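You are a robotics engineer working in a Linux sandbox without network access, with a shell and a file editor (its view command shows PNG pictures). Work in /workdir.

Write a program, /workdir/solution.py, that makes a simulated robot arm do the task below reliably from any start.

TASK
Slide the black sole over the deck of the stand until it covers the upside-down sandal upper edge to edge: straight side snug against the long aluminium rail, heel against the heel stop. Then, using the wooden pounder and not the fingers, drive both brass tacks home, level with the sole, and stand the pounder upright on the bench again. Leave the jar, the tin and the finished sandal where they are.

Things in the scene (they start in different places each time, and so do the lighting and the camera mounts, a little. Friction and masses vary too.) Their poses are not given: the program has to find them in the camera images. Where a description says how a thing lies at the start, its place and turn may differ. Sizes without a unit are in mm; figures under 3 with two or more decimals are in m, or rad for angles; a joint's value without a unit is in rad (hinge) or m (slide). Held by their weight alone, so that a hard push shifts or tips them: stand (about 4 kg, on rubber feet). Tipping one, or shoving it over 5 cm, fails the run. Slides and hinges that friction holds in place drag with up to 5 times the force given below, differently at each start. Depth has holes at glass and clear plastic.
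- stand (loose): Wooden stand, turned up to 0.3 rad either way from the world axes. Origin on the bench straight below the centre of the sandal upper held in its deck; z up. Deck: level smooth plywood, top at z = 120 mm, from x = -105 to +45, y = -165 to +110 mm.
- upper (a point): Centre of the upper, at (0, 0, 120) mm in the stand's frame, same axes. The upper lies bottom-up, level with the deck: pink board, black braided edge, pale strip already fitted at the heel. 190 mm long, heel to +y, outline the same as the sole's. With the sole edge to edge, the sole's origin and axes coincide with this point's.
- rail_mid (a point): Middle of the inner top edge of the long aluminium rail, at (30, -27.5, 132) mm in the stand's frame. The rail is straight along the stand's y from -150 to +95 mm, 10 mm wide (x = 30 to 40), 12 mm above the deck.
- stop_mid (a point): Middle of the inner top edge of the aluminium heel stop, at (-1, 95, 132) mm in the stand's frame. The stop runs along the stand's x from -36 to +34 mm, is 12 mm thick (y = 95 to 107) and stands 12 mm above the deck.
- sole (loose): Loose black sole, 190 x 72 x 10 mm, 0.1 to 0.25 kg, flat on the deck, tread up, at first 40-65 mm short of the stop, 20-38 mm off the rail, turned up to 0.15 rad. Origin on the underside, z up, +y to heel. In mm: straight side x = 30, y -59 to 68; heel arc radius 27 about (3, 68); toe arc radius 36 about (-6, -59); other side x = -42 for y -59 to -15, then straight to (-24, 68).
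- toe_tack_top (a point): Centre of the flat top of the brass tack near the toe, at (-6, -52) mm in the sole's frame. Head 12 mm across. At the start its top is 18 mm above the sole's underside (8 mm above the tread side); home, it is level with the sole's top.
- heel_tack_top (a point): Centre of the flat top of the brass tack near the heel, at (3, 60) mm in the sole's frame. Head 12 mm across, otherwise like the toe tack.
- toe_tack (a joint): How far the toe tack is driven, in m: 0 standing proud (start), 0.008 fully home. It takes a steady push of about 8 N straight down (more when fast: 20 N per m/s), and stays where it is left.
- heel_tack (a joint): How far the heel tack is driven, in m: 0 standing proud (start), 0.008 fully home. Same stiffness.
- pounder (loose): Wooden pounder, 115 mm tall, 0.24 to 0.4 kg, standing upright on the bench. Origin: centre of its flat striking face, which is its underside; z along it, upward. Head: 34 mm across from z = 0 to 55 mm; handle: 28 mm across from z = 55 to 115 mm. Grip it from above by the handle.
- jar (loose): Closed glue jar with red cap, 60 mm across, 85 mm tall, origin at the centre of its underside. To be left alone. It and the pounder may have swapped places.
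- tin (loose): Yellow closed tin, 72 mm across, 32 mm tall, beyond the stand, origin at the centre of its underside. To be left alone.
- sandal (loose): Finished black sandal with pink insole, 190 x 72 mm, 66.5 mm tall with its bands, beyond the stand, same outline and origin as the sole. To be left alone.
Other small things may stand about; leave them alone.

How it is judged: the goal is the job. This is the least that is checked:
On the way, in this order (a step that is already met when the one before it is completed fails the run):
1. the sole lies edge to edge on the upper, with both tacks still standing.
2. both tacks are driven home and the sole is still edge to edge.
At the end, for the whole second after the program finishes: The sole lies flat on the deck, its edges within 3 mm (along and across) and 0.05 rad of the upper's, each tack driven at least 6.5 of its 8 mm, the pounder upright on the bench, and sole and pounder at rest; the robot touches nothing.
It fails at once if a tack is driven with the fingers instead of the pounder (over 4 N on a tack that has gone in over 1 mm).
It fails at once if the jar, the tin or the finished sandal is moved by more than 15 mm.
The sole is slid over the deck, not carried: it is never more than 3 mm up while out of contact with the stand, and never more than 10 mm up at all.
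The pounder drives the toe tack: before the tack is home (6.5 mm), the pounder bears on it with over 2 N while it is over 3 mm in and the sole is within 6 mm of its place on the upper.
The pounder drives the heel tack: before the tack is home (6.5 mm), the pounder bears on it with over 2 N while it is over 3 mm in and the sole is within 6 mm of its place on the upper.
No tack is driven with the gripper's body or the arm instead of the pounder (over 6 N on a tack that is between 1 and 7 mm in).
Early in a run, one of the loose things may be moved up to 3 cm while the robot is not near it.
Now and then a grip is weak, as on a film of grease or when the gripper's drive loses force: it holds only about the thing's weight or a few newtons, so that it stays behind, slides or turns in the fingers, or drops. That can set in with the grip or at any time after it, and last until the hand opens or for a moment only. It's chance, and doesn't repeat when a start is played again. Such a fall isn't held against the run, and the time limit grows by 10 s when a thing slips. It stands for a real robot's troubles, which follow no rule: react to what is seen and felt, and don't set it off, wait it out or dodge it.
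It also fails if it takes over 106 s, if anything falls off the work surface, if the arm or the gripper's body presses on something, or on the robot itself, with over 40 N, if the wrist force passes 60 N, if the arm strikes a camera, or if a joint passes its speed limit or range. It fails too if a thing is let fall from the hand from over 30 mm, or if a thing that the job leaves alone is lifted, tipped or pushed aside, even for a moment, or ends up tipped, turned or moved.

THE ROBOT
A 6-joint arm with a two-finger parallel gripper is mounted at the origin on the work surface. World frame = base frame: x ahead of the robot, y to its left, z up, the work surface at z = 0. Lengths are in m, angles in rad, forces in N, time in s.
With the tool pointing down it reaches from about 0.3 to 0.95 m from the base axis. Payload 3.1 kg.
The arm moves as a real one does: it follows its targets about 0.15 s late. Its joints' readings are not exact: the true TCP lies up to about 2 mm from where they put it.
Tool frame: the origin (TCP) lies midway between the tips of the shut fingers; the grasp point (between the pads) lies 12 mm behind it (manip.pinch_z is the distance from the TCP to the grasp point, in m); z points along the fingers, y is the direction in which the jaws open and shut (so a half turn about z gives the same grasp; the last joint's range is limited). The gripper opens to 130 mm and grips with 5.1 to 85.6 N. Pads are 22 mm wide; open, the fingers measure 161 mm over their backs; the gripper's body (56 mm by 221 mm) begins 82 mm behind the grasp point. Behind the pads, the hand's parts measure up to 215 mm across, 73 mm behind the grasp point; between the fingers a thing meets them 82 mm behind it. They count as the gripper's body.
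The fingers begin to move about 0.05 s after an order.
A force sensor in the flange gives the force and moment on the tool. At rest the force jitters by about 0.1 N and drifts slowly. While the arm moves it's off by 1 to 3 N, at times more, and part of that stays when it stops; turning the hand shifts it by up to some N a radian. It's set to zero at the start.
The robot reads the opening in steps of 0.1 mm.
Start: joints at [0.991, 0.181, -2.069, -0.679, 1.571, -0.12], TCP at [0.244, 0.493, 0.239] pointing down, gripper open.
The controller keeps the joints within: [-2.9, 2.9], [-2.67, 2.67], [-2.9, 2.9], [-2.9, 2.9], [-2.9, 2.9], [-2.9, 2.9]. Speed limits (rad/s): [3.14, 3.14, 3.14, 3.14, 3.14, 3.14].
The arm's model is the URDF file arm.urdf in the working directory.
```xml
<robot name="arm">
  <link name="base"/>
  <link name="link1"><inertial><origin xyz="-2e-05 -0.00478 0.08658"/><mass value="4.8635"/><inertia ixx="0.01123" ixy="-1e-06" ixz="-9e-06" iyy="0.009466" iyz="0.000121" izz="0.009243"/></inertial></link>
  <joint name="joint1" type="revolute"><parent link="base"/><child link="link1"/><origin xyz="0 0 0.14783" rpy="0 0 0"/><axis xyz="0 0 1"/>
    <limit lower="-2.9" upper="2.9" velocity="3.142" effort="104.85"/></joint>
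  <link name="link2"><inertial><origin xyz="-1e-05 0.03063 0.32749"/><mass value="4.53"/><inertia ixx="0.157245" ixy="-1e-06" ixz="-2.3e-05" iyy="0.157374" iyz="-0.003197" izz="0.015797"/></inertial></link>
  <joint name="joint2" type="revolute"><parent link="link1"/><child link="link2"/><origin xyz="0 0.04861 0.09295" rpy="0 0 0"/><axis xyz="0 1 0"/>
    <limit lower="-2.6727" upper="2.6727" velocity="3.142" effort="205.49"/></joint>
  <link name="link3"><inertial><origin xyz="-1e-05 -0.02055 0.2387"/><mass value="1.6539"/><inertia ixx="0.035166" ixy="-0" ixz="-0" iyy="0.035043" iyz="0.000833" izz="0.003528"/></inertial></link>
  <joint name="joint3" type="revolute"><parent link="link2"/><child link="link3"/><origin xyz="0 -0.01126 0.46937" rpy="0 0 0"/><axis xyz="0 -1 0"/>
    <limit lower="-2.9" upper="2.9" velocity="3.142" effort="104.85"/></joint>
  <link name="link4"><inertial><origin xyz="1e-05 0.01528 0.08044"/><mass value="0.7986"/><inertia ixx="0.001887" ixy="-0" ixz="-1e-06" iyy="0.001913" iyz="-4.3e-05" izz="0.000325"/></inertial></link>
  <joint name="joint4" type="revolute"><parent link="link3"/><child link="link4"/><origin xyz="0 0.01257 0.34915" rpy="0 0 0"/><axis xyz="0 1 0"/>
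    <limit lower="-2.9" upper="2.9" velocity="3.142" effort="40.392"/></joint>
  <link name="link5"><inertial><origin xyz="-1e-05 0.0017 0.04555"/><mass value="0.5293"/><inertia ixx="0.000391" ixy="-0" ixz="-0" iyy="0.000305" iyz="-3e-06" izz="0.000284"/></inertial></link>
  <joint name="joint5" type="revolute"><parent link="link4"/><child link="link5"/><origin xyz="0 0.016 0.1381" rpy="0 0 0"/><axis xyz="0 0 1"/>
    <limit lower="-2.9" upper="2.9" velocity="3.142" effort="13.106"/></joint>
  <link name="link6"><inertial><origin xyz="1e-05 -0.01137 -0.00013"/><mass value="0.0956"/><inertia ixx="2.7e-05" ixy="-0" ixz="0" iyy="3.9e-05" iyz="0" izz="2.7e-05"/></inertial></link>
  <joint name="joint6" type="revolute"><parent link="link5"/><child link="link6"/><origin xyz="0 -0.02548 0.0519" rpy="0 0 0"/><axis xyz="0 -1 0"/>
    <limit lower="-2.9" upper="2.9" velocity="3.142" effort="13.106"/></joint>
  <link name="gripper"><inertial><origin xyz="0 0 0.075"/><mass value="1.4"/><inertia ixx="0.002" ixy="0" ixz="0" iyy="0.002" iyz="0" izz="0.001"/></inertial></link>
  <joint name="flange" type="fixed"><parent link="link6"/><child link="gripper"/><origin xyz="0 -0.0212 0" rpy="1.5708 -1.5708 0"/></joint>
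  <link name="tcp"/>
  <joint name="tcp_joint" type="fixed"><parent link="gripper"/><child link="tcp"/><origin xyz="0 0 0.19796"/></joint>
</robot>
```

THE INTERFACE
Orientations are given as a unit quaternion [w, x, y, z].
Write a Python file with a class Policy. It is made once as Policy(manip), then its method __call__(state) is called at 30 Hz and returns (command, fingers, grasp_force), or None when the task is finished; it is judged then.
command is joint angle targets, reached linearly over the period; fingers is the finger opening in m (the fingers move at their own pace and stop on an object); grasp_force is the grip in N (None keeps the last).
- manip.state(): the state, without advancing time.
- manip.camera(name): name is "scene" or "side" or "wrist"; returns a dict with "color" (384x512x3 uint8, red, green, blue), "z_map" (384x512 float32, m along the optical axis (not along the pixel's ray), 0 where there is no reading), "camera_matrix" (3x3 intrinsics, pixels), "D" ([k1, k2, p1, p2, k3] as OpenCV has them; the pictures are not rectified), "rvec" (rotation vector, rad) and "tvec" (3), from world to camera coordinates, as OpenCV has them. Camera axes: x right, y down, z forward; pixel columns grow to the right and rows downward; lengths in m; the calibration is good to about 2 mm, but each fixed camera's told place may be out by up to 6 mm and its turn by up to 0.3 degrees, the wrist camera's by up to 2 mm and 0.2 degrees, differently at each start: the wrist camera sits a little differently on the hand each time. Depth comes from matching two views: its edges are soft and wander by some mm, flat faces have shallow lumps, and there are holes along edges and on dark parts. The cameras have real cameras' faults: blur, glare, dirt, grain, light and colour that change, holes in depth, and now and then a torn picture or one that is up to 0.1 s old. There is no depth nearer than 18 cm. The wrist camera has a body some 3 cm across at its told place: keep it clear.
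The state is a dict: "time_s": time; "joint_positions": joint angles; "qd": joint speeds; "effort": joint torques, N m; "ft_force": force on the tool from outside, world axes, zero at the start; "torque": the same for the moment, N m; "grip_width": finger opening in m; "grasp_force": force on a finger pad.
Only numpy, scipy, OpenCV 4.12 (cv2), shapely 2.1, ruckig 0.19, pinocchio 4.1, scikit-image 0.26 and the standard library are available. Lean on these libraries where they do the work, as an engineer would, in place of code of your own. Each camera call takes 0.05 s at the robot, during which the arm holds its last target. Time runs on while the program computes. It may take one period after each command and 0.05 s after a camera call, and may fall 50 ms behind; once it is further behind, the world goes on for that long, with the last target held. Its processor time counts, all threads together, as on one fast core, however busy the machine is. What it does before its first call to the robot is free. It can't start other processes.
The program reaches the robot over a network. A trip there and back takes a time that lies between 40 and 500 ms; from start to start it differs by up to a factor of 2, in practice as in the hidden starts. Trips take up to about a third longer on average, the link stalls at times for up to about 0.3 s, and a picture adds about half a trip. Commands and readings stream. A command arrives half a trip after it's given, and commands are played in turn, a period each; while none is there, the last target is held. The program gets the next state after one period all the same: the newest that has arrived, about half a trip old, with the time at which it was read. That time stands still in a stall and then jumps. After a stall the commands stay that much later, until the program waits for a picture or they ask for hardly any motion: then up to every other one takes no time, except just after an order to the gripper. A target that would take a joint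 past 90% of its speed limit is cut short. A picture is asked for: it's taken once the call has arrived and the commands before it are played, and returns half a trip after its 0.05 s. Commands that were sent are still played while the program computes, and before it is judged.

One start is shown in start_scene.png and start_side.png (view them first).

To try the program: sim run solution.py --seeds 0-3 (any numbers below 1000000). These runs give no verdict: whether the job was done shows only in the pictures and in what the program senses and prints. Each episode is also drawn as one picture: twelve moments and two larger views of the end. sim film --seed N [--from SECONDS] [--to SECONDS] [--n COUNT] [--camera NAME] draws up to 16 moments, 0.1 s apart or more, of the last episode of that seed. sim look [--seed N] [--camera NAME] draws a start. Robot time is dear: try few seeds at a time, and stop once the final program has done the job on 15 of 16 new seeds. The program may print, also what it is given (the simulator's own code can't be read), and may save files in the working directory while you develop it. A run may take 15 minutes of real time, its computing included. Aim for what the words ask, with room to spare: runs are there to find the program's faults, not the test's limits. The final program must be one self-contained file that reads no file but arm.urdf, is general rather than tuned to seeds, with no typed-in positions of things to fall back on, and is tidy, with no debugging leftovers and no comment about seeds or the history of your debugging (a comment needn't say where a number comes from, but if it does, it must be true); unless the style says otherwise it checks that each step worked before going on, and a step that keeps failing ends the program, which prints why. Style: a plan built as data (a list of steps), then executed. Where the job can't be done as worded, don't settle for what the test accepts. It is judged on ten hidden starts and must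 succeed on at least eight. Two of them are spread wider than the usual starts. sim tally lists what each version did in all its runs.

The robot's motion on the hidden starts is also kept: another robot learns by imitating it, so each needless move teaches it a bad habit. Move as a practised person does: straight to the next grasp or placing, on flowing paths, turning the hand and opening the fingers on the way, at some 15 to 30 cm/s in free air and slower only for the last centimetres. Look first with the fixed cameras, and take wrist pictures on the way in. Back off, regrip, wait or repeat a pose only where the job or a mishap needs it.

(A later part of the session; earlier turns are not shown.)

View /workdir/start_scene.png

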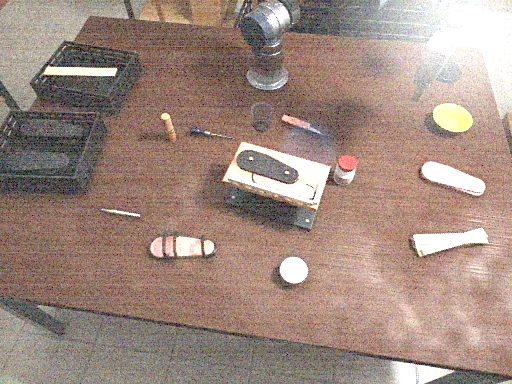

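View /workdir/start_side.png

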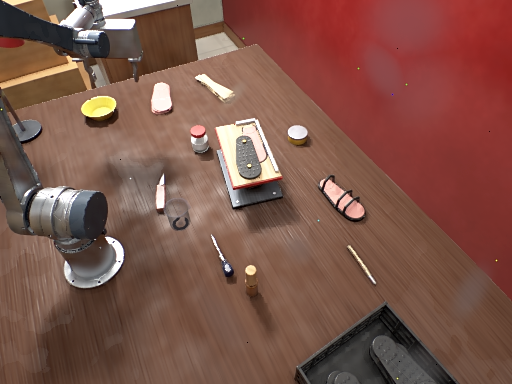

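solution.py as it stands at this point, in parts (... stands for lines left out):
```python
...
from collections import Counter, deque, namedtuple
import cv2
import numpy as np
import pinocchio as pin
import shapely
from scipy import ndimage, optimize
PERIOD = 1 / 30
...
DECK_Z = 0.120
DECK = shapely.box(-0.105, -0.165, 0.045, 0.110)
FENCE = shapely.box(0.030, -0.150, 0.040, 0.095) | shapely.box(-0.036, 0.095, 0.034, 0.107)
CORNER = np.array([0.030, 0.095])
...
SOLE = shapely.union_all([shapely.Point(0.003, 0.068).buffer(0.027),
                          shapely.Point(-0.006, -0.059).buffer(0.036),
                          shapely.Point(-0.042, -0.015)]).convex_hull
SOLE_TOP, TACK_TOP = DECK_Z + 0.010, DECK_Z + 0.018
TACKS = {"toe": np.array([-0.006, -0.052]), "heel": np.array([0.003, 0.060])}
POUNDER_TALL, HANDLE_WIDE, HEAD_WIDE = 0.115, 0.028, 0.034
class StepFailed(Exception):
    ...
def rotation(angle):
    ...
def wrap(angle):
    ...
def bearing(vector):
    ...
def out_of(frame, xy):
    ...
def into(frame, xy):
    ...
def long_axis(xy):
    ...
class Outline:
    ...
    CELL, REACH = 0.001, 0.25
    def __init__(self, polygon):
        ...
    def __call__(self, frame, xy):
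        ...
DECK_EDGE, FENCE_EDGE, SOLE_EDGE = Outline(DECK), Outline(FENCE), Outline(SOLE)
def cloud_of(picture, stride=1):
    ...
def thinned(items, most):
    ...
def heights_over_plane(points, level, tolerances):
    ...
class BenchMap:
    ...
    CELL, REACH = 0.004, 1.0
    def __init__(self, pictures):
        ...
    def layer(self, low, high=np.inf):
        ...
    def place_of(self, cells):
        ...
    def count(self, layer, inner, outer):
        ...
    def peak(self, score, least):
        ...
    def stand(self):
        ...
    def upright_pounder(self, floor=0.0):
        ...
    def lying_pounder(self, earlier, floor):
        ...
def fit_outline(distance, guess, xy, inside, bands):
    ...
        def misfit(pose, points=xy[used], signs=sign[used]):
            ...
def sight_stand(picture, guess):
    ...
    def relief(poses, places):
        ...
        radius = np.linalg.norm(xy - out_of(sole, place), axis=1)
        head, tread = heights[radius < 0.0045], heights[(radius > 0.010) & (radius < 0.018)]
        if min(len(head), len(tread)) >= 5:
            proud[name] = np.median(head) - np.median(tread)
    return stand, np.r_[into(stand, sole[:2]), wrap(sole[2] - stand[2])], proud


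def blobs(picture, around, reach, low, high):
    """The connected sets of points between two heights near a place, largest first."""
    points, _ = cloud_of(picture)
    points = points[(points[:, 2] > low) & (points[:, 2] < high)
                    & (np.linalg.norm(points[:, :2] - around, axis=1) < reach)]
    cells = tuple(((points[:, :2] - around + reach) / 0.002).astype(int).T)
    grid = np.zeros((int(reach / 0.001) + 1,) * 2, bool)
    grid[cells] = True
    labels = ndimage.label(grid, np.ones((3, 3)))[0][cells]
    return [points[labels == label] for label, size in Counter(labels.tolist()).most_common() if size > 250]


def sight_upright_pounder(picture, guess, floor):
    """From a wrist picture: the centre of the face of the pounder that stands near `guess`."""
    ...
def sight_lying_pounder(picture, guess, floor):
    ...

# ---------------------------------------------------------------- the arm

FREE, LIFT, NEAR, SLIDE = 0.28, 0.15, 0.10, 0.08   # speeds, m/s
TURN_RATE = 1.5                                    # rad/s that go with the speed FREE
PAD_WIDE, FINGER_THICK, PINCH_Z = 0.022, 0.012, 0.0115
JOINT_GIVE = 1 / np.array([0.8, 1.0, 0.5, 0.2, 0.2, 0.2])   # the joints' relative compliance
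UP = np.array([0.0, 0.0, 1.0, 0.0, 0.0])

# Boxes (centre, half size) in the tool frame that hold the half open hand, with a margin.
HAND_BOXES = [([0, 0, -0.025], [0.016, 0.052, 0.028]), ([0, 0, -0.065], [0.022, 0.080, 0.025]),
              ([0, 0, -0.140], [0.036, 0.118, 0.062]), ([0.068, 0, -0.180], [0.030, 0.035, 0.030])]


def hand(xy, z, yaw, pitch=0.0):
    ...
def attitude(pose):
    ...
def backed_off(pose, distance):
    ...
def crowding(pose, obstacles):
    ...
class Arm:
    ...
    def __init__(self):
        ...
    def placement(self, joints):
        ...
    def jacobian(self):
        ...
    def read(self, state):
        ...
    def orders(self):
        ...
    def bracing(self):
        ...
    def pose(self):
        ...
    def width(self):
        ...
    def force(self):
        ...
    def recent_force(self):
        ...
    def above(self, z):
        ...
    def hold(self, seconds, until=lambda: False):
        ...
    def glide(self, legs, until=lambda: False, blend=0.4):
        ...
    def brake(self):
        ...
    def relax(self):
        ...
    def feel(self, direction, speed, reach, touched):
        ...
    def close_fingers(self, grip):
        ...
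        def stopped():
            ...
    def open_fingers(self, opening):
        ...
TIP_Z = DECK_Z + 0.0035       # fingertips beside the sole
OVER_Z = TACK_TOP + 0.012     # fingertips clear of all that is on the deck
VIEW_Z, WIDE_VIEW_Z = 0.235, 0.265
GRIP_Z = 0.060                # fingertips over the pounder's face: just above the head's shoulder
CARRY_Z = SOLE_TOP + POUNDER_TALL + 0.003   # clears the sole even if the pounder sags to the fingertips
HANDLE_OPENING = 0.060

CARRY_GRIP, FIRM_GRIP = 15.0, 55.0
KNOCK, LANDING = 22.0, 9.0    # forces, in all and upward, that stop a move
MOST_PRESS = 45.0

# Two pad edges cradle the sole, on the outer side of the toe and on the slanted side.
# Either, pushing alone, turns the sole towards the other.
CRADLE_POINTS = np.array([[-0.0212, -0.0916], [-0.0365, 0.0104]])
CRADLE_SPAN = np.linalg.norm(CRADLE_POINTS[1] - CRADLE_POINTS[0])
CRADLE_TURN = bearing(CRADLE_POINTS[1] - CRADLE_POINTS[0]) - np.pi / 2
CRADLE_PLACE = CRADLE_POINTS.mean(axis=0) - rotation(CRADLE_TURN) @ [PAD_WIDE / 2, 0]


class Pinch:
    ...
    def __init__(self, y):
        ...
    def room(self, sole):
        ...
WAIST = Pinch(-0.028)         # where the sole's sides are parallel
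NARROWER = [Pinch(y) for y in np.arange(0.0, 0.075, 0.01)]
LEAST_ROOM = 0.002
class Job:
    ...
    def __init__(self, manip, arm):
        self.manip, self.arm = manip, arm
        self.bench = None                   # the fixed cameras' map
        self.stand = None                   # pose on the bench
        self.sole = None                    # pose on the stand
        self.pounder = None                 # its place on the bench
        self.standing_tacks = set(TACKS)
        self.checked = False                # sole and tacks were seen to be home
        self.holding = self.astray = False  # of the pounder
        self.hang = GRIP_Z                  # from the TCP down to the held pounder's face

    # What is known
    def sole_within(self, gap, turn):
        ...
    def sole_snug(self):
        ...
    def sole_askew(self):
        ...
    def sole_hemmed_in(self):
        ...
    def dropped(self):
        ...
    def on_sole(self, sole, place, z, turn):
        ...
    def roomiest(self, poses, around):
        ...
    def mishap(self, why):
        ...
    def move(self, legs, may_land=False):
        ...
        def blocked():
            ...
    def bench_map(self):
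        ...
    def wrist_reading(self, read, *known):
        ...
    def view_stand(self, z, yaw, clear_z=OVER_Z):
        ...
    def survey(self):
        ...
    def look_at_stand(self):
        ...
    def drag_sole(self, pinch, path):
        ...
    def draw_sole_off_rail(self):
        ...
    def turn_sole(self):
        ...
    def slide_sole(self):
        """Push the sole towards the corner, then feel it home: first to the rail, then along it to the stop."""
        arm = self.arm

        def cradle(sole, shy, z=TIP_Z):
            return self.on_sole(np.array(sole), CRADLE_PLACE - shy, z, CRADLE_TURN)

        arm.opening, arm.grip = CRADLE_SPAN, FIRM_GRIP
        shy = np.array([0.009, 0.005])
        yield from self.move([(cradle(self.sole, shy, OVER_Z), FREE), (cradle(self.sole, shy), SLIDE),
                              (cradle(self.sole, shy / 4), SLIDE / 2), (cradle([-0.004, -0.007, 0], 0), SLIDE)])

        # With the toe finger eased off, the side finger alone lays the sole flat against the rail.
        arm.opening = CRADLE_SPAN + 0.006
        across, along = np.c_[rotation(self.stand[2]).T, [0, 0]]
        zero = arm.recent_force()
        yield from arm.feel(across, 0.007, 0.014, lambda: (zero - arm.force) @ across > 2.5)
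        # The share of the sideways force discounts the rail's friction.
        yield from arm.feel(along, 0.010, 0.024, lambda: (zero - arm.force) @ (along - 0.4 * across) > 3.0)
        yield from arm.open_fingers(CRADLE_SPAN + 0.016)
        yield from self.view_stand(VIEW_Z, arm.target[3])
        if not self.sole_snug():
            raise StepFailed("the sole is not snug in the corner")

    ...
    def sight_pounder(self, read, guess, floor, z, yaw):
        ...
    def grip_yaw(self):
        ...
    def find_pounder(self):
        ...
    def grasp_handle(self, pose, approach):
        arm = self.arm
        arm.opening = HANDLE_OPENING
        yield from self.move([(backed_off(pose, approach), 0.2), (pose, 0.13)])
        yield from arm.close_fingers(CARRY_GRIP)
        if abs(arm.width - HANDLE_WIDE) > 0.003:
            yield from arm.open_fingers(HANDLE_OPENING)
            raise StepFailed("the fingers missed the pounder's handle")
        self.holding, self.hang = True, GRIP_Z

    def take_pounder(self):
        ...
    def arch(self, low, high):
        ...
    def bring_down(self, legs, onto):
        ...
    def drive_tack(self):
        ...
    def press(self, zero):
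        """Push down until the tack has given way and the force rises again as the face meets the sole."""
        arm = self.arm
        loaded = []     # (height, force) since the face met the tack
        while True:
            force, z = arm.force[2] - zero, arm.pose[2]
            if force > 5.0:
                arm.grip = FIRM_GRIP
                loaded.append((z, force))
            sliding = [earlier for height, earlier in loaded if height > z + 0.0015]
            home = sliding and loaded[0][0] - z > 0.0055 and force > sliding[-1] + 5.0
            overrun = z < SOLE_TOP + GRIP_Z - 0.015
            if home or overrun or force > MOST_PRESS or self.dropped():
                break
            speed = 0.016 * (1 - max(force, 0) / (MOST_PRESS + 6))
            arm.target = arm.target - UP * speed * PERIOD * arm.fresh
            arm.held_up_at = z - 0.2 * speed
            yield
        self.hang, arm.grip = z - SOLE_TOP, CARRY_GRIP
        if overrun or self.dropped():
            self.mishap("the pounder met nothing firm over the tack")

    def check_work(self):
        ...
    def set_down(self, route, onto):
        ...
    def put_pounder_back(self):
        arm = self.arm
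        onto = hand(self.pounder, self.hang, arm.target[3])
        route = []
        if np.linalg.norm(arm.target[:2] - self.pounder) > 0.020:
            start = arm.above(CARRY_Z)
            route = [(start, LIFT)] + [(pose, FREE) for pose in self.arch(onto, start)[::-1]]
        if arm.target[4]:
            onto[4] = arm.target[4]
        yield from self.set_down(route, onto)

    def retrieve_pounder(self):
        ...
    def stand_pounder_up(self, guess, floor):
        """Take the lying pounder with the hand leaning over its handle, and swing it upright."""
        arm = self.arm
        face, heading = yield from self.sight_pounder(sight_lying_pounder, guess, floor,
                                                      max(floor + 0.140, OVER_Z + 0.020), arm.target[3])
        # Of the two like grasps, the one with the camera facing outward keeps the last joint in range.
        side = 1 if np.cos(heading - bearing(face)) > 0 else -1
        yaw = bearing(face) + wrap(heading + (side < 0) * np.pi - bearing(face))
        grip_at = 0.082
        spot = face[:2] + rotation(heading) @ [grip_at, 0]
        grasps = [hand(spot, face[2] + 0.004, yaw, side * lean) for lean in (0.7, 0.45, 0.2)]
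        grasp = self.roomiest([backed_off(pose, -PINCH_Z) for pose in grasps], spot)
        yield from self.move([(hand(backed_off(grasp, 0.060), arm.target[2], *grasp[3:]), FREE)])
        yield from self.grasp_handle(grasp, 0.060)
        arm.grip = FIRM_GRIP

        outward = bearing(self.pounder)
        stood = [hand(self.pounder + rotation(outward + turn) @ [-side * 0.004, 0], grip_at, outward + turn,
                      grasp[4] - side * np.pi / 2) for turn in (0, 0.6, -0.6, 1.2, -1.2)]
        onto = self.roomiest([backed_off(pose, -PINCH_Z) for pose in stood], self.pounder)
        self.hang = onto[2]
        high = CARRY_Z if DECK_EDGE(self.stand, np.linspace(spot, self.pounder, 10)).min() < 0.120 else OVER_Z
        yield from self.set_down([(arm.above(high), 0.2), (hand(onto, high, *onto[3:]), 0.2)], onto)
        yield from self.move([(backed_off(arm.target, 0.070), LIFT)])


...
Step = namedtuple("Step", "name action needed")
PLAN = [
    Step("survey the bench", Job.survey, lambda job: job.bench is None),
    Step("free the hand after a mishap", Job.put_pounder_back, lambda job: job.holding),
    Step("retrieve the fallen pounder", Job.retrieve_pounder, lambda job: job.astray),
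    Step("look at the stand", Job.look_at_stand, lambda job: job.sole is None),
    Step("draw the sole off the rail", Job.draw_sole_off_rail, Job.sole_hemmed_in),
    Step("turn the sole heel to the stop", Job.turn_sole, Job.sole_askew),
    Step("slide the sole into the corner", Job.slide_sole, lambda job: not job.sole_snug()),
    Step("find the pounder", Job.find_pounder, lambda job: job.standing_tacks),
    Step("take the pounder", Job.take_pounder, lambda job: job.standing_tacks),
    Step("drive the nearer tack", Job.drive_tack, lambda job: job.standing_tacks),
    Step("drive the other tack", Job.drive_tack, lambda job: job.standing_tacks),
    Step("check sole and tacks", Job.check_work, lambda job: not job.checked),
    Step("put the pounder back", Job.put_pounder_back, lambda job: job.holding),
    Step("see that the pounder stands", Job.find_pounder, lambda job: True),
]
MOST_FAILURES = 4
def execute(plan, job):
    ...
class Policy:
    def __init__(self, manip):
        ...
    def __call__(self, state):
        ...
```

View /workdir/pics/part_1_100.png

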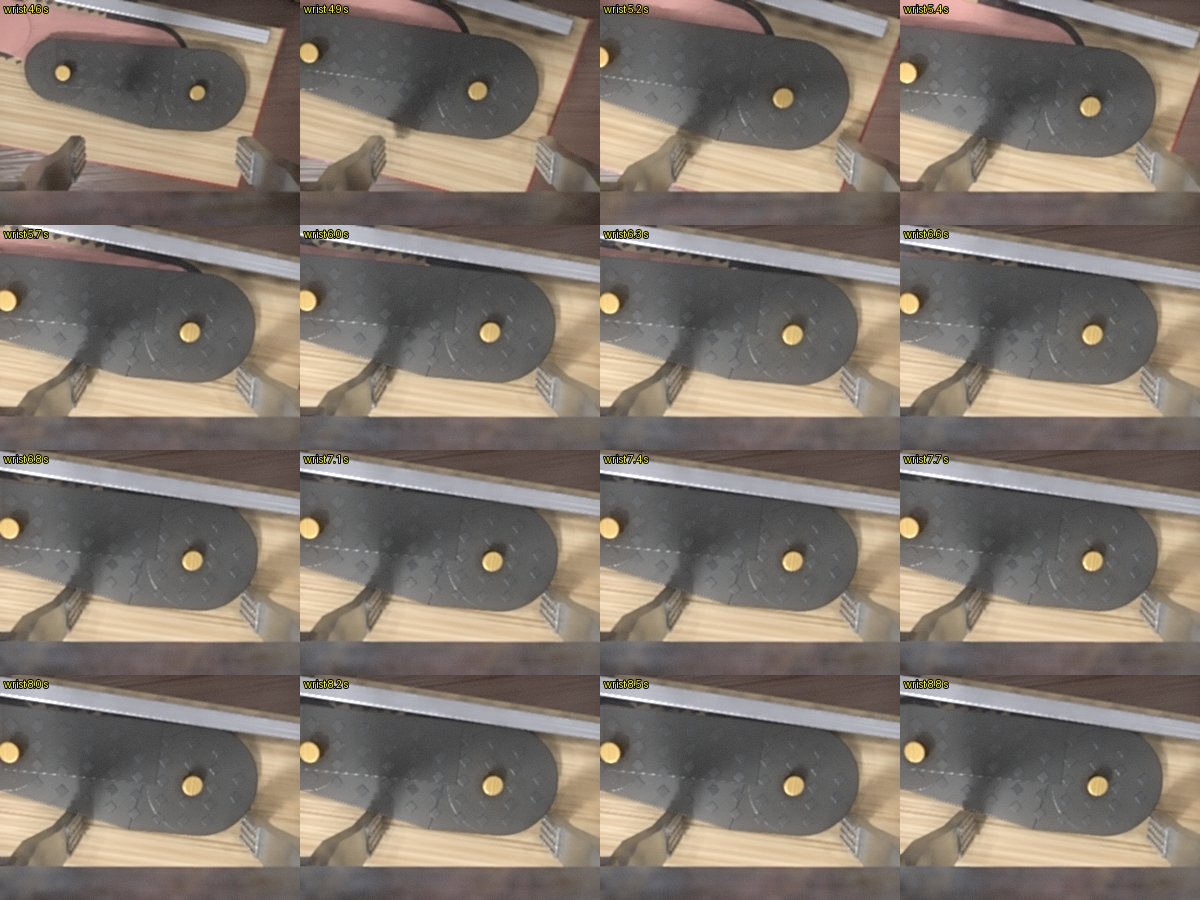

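```bash
cd /workdir; cat > /tmp/push.py <<'E'
import numpy as np,sys
def sim(angA,yB,bias,ease,N=300,seed=0):
    r=np.random.default_rng(seed)
    a=np.radians(angA);A=np.array([-6-36*np.sin(a),-59-36*np.cos(a)]);B=np.array([-42+18*(yB+15)/83,yB])
    d=(B-A)/np.linalg.norm(B-A)
    th=r.uniform(-.2,.2,N);th[:N//4]*=.1
    s0=np.c_[r.uniform(-48,-20,N),r.uniform(-65,-22,N),th];s0[:,0]=np.minimum(s0[:,0],-70*abs(th)-5)
    err=r.uniform(-3,3,(N,2));mu=r.choice([.1,.6,1,1.3],N,p=[.1,.3,.3,.3]);mr=r.uniform(.3,.7,N);c=r.uniform(50,70,N)
    com=np.array([-3,-5.]);s=s0.copy()
    def R(t,v): 
        v=np.broadcast_to(v,(N,2));return np.c_[np.cos(t)*v[:,0]-np.sin(t)*v[:,1],np.sin(t)*v[:,0]+np.cos(t)*v[:,1]]
    shy=np.array([9,5.]);h=s0.copy();h[:,:2]-=R(th,shy);k0=h.copy();k1=s0.copy();k1[:,:2]-=R(th,shy/4)
    k2=np.tile([-4+68*min(bias,0),-7,bias],(N,1)).astype(float)
    T=np.zeros((5,N));prev=[None]*5;phase=np.zeros(N);F=np.zeros((N,2));e=0
    n1,n2=300,2500;nB=np.array([-83,18])/np.hypot(83,18)
    for i in range(n2+6500):
        if i<n1:h=k0+(k1-k0)*i/n1
        elif i<n2:h=k1+(k2-k1)*(i-n1)/(n2-n1)
        else:
            e=min(ease,e+.02)
            phase[(phase==0)&(F[:,0]>.5)]=1
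            back=(phase==1)&(F[:,0]>.1)&(F[:,1]<.1)
            phase[(phase==1)&(F[:,1]-.4*F[:,0]>.5)]=2
            h[:,0]+=.006*(phase==0)-.004*back;h[:,1]+=.007*(phase==1)
        C=s[:,:2]+R(s[:,2],com);f=np.zeros((N,2));tq=np.zeros(N);F=np.zeros((N,2))
        for j in range(5):
            if j<2:
                p=h[:,:2]+R(h[:,2],(A-d*e/2,B+d*e/2)[j])+err;l=R(-s[:,2],p-s[:,:2])
                if j==0: v=l-[-6,-59];L=np.linalg.norm(v,axis=1);pen=36-L;n=-R(s[:,2],v/L[:,None])
                else: pen=-(l-[-42,-15])@nB;n=-R(s[:,2],nB)
                m=mu;vo=0*p if prev[j] is None else p-prev[j];prev[j]=p
            else:
                ce,ra=(([3,68],27),([-6,-59],36),([3,68],27))[j-2];n=np.tile([0,-1.] if j==4 else [-1.,0],(N,1))
                p=s[:,:2]+R(s[:,2],np.array(ce,float))-n*ra;pen=p[:,1]-95 if j==4 else p[:,0]-30;m=mr;vo=0*p
            t=np.c_[-n[:,1],n[:,0]];rr=p-C;fn=np.maximum(pen,0)
            vs=0*p if i==0 else V+W[:,None]*np.c_[-rr[:,1],rr[:,0]]
            T[j]=np.clip(T[j]+((vo-vs)*t).sum(1),-m*fn,m*fn)
            g=n*fn[:,None]+t*T[j][:,None];f+=g;tq+=rr[:,0]*g[:,1]-rr[:,1]*g[:,0]
            if j<2:F+=g
        V=.2*f;W=.2*tq/c**2;s[:,2]+=W;s[:,:2]=C+V-R(s[:,2],com)
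    bad=(abs(s[:,:2]).max(1)>1.2)|(abs(s[:,2])>.015)
    return f"A{angA} B{yB} bias{bias} ease{ease}: bad {bad.mean():.3f} ccw {(s[:,2]>.015).mean():.3f} cw {(s[:,2]<-.015).mean():.3f} unfinished {(phase<2).mean():.2f}"
if __name__=='__main__':
    from multiprocessing import Pool
    P=[(0,10,0,0),(25,10,0,0),(25,10,0,6)]+[(a,b,bi,e) for a in(15,25) for b in(10,20) for bi in(0,-.04) for e in(6,10)]
    for o in Pool(4).starmap(sim,P):print(o)
E
time OMP_NUM_THREADS=1 python3 /tmp/push.py
```

```text
A0 B10 bias0 ease0: bad 0.240 ccw 0.167 cw 0.073 unfinished 0.00
A25 B10 bias0 ease0: bad 0.220 ccw 0.213 cw 0.007 unfinished 0.00
A25 B10 bias0 ease6: bad 0.007 ccw 0.000 cw 0.007 unfinished 0.00
A15 B10 bias0 ease6: bad 0.030 ccw 0.000 cw 0.030 unfinished 0.00
A15 B10 bias0 ease10: bad 0.030 ccw 0.000 cw 0.030 unfinished 0.00
A15 B10 bias-0.04 ease6: bad 0.023 ccw 0.000 cw 0.023 unfinished 0.00
A15 B10 bias-0.04 ease10: bad 0.033 ccw 0.000 cw 0.033 unfinished 0.00
A15 B20 bias0 ease6: bad 0.087 ccw 0.000 cw 0.087 unfinished 0.00
A15 B20 bias0 ease10: bad 0.107 ccw 0.000 cw 0.107 unfinished 0.01
A15 B20 bias-0.04 ease6: bad 0.207 ccw 0.000 cw 0.207 unfinished 0.00
A15 B20 bias-0.04 ease10: bad 0.247 ccw 0.000 cw 0.247 unfinished 0.02
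A25 B10 bias0 ease6: bad 0.007 ccw 0.000 cw 0.007 unfinished 0.00
A25 B10 bias0 ease10: bad 0.007 ccw 0.000 cw 0.007 unfinished 0.00
A25 B10 bias-0.04 ease6: bad 0.027 ccw 0.010 cw 0.010 unfinished 0.01
A25 B10 bias-0.04 ease10: bad 0.040 ccw 0.010 cw 0.023 unfinished 0.01
A25 B20 bias0 ease6: bad 0.070 ccw 0.000 cw 0.067 unfinished 0.00
A25 B20 bias0 ease10: bad 0.097 ccw 0.000 cw 0.093 unfinished 0.00
A25 B20 bias-0.04 ease6: bad 0.213 ccw 0.010 cw 0.200 unfinished 0.01
A25 B20 bias-0.04 ease10: bad 0.250 ccw 0.010 cw 0.237 unfinished 0.01

real	0m46.039s
user	2m22.989s
sys	0m0.040s
```

```bash
cd /workdir; f=$(sim film --seed 100 --from 6.4 --to 8.9 --n 6 --camera wrist | awk '{print $2}'); python3 -c "
import cv2;a=cv2.imread('$f');print(a.shape);cv2.imwrite('/tmp/a.png',cv2.resize(a,None,fx=1.6,fy=1.6,interpolation=cv2.INTER_CUBIC))"
```

View /tmp/a.png

```text
(600, 1200, 3)
```

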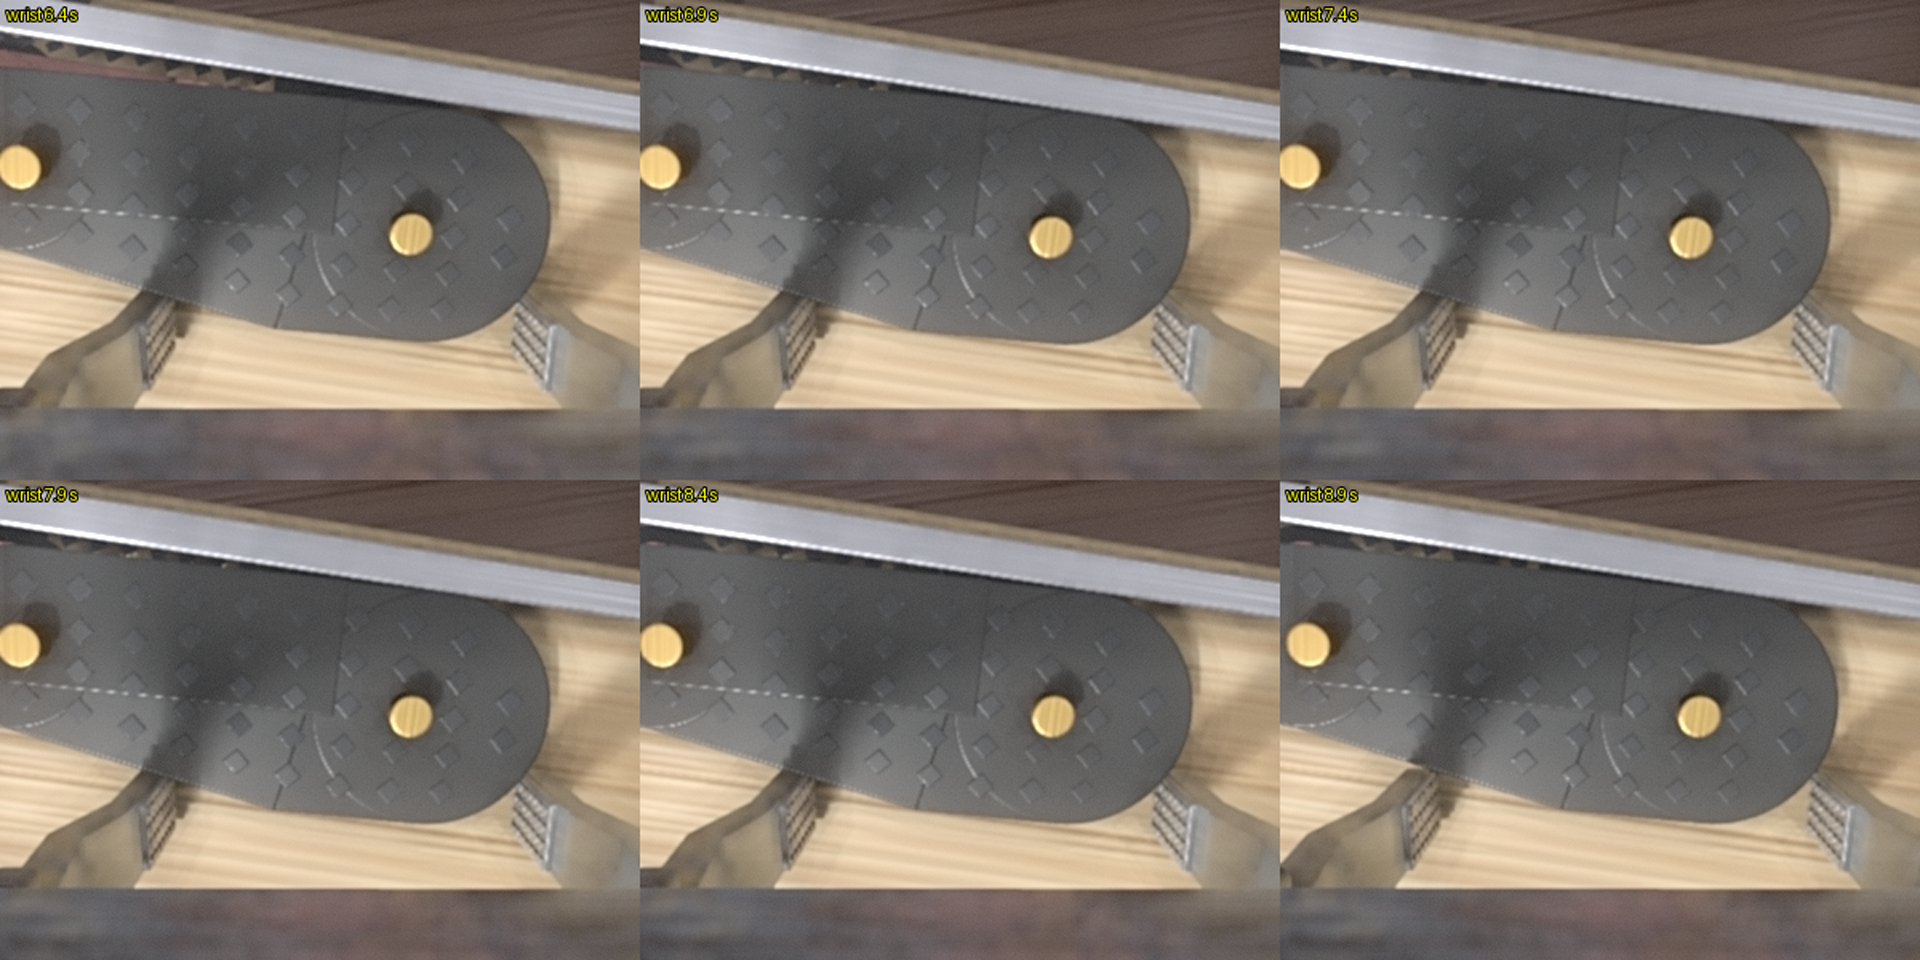

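```bash
cd /workdir; sed -i 's/^    P=.*/    P=[(a,10,0,e) for a in(20,25) for e in(6,12)]/; s/err=r.uniform(-3,3,(N,2))/err=r.uniform(-5,5,(N,2))/; s/-7,bias/-9,bias/' /tmp/push.py; OMP_NUM_THREADS=1 python3 /tmp/push.py
python3 - <<'E'
s=open('solution.py').read()
def rep(a,b):
    global s
    assert s.count(a)==1,(a,s.count(a)); s=s.replace(a,b)
rep("[[-0.0212, -0.0916],","[[-0.0195, -0.0924],")
rep("cradle([-0.004, -0.007, 0], 0)","cradle([-0.004, -0.009, 0], 0)")
rep("CRADLE_SPAN + 0.006","CRADLE_SPAN + 0.012")
rep("CRADLE_SPAN + 0.016","CRADLE_SPAN + 0.022")
rep("arm.feel(across, 0.007, 0.014,","arm.feel(across, 0.007, 0.016,")
rep("arm.feel(along, 0.010, 0.024,","arm.feel(along, 0.011, 0.030,")
rep("            arm.held_up_at = z - 0.2 * speed\n","            arm.held_up_at = min(z - 0.2 * speed, arm.target[2] + max(force, 0) / SOFTEST)\n")
rep("UP = np.array","SOFTEST = 2500.0                                   # N/m, the tool's least vertical stiffness\nUP = np.array")
rep('''        self.hang, arm.grip = z - SOLE_TOP, CARRY_GRIP
''','''        yield from arm.glide([(arm.above(z), FREE)], blend=0.1)
        self.hang, arm.grip = z - SOLE_TOP, CARRY_GRIP
''')
rep('''        self.hang = GRIP_Z                  # from the TCP down to the held pounder's face
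''','''        self.hang = GRIP_Z                  # from the TCP down to the held pounder's face
        self.pitch = 0.0                    # of the hand, at which the held pounder is upright
''')
rep("self.holding, self.hang = True, GRIP_Z","self.holding, self.hang, self.pitch = True, GRIP_Z, 0.0")
rep("onto = hand(self.pounder, self.hang, arm.target[3])","onto = hand(self.pounder, self.hang, arm.target[3], self.pitch)")
rep('''        if arm.target[4]:
            onto[4] = arm.target[4]
''','')
rep("        self.hang = onto[2]\n","        self.hang, self.pitch = onto[2], onto[4]\n")
rep("        yield from self.move([(backed_off(arm.target, 0.070), LIFT)])\n","")
rep('''def blobs(picture, around, reach, low, high):
    """The connected sets of points between two heights near a place, largest first."""
    points, _ = cloud_of(picture)
''','''def blobs(picture, around, reach, low, high):
    """The connected sets of points between two heights near a place, largest first."""
    points, _ = cloud_of(picture)
    for level in (0.0, DECK_Z):     # a known surface in view takes out the camera's error in height
        offsets = points[abs(points[:, 2] - level) < 0.006, 2] - level
        if len(offsets) > 10000:
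            points[:, 2] -= np.median(offsets)
            break
''')
open('solution.py','w').write(s)
E
cat > meddle.py <<'E'

MODE = open('mode.txt').read().split()
_m = dict(n=0)
def _meddle(s, st, r):
    step, cond, ticks = MODE[0], MODE[1], int(MODE[2])
    j = s.job; t = s.arm.target
    if _m['n'] == 0 and step in _now.get('step', '').replace(' ', '_') and j.holding:
        d = float(np.linalg.norm(t[:2] - j.pounder)); z = t[2]; e = DECK_EDGE(j.stand, t[:2])[0]
        if eval(cond): _m['n'] = 1; print('  MEDDLE', st['time_s'], t)
    if 0 < _m['n'] <= ticks:
        _m['n'] += 1
        return r[0], 0.030, r[2]
    return r
E
cat solution.py wrap.py meddle.py > devm.py
t(){ echo "$2" > mode.txt; echo "=== $2"; sim run devm.py --seeds $1 | grep -v "run$"; }
t 100 "nearer z>0.061 20"; t 103 "nearer d>0.05 20"; t 104 "nearer z>0.2 2"
```

```text
A20 B10 bias0 ease6: bad 0.043 ccw 0.017 cw 0.023 unfinished 0.00
A20 B10 bias0 ease12: bad 0.037 ccw 0.013 cw 0.023 unfinished 0.00
A25 B10 bias0 ease6: bad 0.037 ccw 0.017 cw 0.013 unfinished 0.00
A25 B10 bias0 ease12: bad 0.027 ccw 0.007 cw 0.013 unfinished 0.00
=== nearer z>0.061 20
seed 100: ran (35.43 s, 0.11 s of it while the program computed)
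  peaks (forces smoothed over 0.04 s; joint_speed as a share of its limit): {'wrist_N': 27.21, 'joint_speed': 0.26}
  printed:
      3.4 stand [ 0.6295 -0.0622 -0.2655] sole [-20.9143 -50.4199 120.7224] tacks [7.7, 7.8]
      10.6 stand [ 0.6294 -0.0625 -0.2654] sole [-0.1357  0.1102 -0.3082] tacks [8.1, 7.5]
      12.8 upright [ 0.5066 -0.4182  0.    ]
      MEDDLE 14.9167 [ 0.5066 -0.4182  0.0615 -0.1016  0.    ]
    16.0 s, drive the nearer tack: the pounder slipped out of the fingers
      18.9 upright [ 0.507  -0.4178 -0.0001]
       hang 60.1 F [-6.6  2.4 22.4]
       hang 59.9 F [-6.5  1.3 18. ]
      29.1 stand [ 0.6293 -0.0627 -0.2651] sole [-0.1762  0.3189 -3.0267] tacks [0.4, -0.0]
      33.7 upright [ 0.5063 -0.419   0.    ]
    Done: the sole is in place, both tacks are home and the pounder stands on the bench.
    log data/r_24592555.pkl
seed 100 drawn, picture: /workdir/pics/film_28_100.png
=== nearer d>0.05 20
seed 103: ran (38.93 s, 0.06 s of it while the program computed)
  peaks (forces smoothed over 0.04 s; joint_speed as a share of its limit): {'wrist_N': 27.92, 'joint_speed': 0.27}
  printed:
      3.4 stand [ 0.6015 -0.034   0.2263] sole [-48.036  -50.0836 139.4904] tacks [7.9, 7.8]
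      11.2 stand [ 0.6019 -0.0345  0.2271] sole [-0.391   0.0894 -2.2462] tacks [7.9, 7.8]
      13.7 upright [ 0.4411  0.3347 -0.0001]
      MEDDLE 16.45 [0.4631 0.2892 0.1709 0.3902 0.    ]
    17.6 s, drive the nearer tack: the pounder slipped out of the fingers
      20.2 stand [ 0.6013 -0.0343  0.2257] sole [-0.4364 -0.0547  5.1681] tacks [7.7, 8.0]
      22.5 upright [ 0.4583  0.2945 -0.    ]
       hang 60.3 F [-4.8 -0.6 23.9]
       hang 59.9 F [-4.7  0.8 24.1]
      32.4 stand [ 0.6027 -0.0345  0.2271] sole [-0.4093 -1.4015  2.9188] tacks [0.2, -0.0]
      37.2 upright [ 0.4604  0.2954 -0.    ]
    Done: the sole is in place, both tacks are home and the pounder stands on the bench.
    log data/r_24637780.pkl
seed 103 drawn, picture: /workdir/pics/film_29_103.png
=== nearer z>0.2 2
seed 104: ran (28.77 s, 0.07 s of it while the program computed)
  peaks (forces smoothed over 0.04 s; joint_speed as a share of its limit): {'wrist_N': 35.06, 'joint_speed': 0.29}
  printed:
      2.8 stand [ 0.5513  0.0932 -0.2131] sole [-31.6743 -46.9555 -27.4829] tacks [7.8, 7.8]
      9.9 stand [ 0.5512  0.0933 -0.2133] sole [-0.2992 -0.3179 -2.2441] tacks [8.1, 7.8]
      11.9 upright [ 0.4539 -0.2352 -0.    ]
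      MEDDLE 14.8 [ 0.4715 -0.1737  0.2023 -0.0492  0.    ]
       hang 89.6 F [-4.9 -1.4 34.7]
       hang 89.1 F [-3.8 -1.3 18.7]
      22.7 stand [ 0.5512  0.0928 -0.2138] sole [-0.4246 -0.2387 -1.0973] tacks [0.3, -0.3]
      27.1 upright [ 0.4457 -0.2355  0.0001]
    Done: the sole is in place, both tacks are home and the pounder stands on the bench.
    log data/r_24671942.pkl
seed 104 drawn, picture: /workdir/pics/film_30_104.png
```

```bash
cd /workdir; t(){ echo "$2" > mode.txt; echo "=== $2"; sim run devm.py --seeds $1 | grep -v "run$"; }
t 42 "nearer d>0.16 20"; t 22 "back e>0.08 20"
```

```text
=== nearer d>0.16 20
seed 42: ran (34.77 s, 0.34 s of it while the program computed)
  peaks (forces smoothed over 0.04 s; joint_speed as a share of its limit): {'wrist_N': 15.97, 'joint_speed': 0.49}
  printed:
      3.0 stand [0.6562 0.1375 0.1313] sole [-36.8438 -41.0319  83.4051] tacks [7.5, 7.6]
      10.2 stand [0.6559 0.1375 0.1307] sole [-0.3016  0.0542  0.7629] tacks [7.9, 7.7]
      12.7 upright [ 0.4398 -0.3341 -0.0002]
      MEDDLE 15.7333 [ 0.5159 -0.1867  0.2088  0.2952  0.    ]
    16.8 s, drive the nearer tack: the pounder slipped out of the fingers
      19.1 stand [0.6561 0.1375 0.1322] sole [-0.2197  0.1357 -2.4319] tacks [7.9, 7.5]
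      retake sight_upright_pounder the pounder is not standing where it should
      retake sight_upright_pounder the pounder is not standing where it should
      retake sight_upright_pounder the pounder is not standing where it should
    21.1 s, find the pounder: the pounder is not standing where it should
      retake sight_upright_pounder the pounder is not standing where it should
      retake sight_upright_pounder the pounder is not standing where it should
      retake sight_upright_pounder the pounder is not standing where it should
    24.9 s, find the pounder: the pounder is not standing where it should
      retake sight_upright_pounder the pounder is not standing where it should
      retake sight_upright_pounder the pounder is not standing where it should
      retake sight_upright_pounder the pounder is not standing where it should
    29.0 s, find the pounder: the pounder is not standing where it should
      retake sight_upright_pounder the pounder is not standing where it should
      retake sight_upright_pounder the pounder is not standing where it should
      retake sight_upright_pounder the pounder is not standing where it should
    33.2 s, find the pounder: the pounder is not standing where it should
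    Giving up: 'find the pounder' failed 4 times.
    log data/r_24728983.pkl
seed 42 drawn, picture: /workdir/pics/film_31_42.png
=== back e>0.08 20
seed 22: ran (56.53 s, 0.91 s of it while the program computed)
  peaks (forces smoothed over 0.04 s; joint_speed as a share of its limit): {'wrist_N': 27.46, 'joint_speed': 0.5}
  printed:
      3.4 stand [ 0.5552 -0.088   0.1051] sole [  -33.6776   -52.1846 -3085.1648] tacks [7.8, 7.6]
      11.4 stand [ 0.5551 -0.0881  0.1073] sole [-24.6631 -29.1087  -3.9267] tacks [7.6, 8.1]
      18.1 stand [ 0.5552 -0.0882  0.1066] sole [-0.1113  0.2023 -3.4956] tacks [7.9, 7.7]
      20.7 upright [ 0.5355  0.3659 -0.0002]
       hang 60.1 F [-2.6  1.3 20.7]
       hang 59.6 F [-4.7  2.1 21.6]
      30.8 stand [ 0.5552 -0.0883  0.1049] sole [-0.1165  0.1422 -4.6786] tacks [0.3, 0.0]
      MEDDLE 32.1 [0.5209 0.1077 0.2341 0.2712 0.    ]
    33.2 s, put the pounder back: the pounder slipped out of the fingers
      retake sight_upright_pounder the pounder is not standing where it should
      retake sight_upright_pounder the pounder is not standing where it should
      retake sight_upright_pounder the pounder is not standing where it should
    40.2 s, see that the pounder stands: the pounder is not standing where it should
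      retake sight_upright_pounder the pounder is not standing where it should
      retake sight_upright_pounder the pounder is not standing where it should
      retake sight_upright_pounder the pounder is not standing where it should
    46.2 s, see that the pounder stands: the pounder is not standing where it should
      retake sight_upright_pounder the pounder is not standing where it should
      retake sight_upright_pounder the pounder is not standing where it should
      retake sight_upright_pounder the pounder is not standing where it should
    50.7 s, see that the pounder stands: the pounder is not standing where it should
      retake sight_upright_pounder the pounder is not standing where it should
      retake sight_upright_pounder the pounder is not standing where it should
      retake sight_upright_pounder the pounder is not standing where it should
    54.7 s, see that the pounder stands: the pounder is not standing where it should
    Giving up: 'see that the pounder stands' failed 4 times.
    log data/r_24822634.pkl
seed 22 drawn, picture: /workdir/pics/film_32_22.png
```

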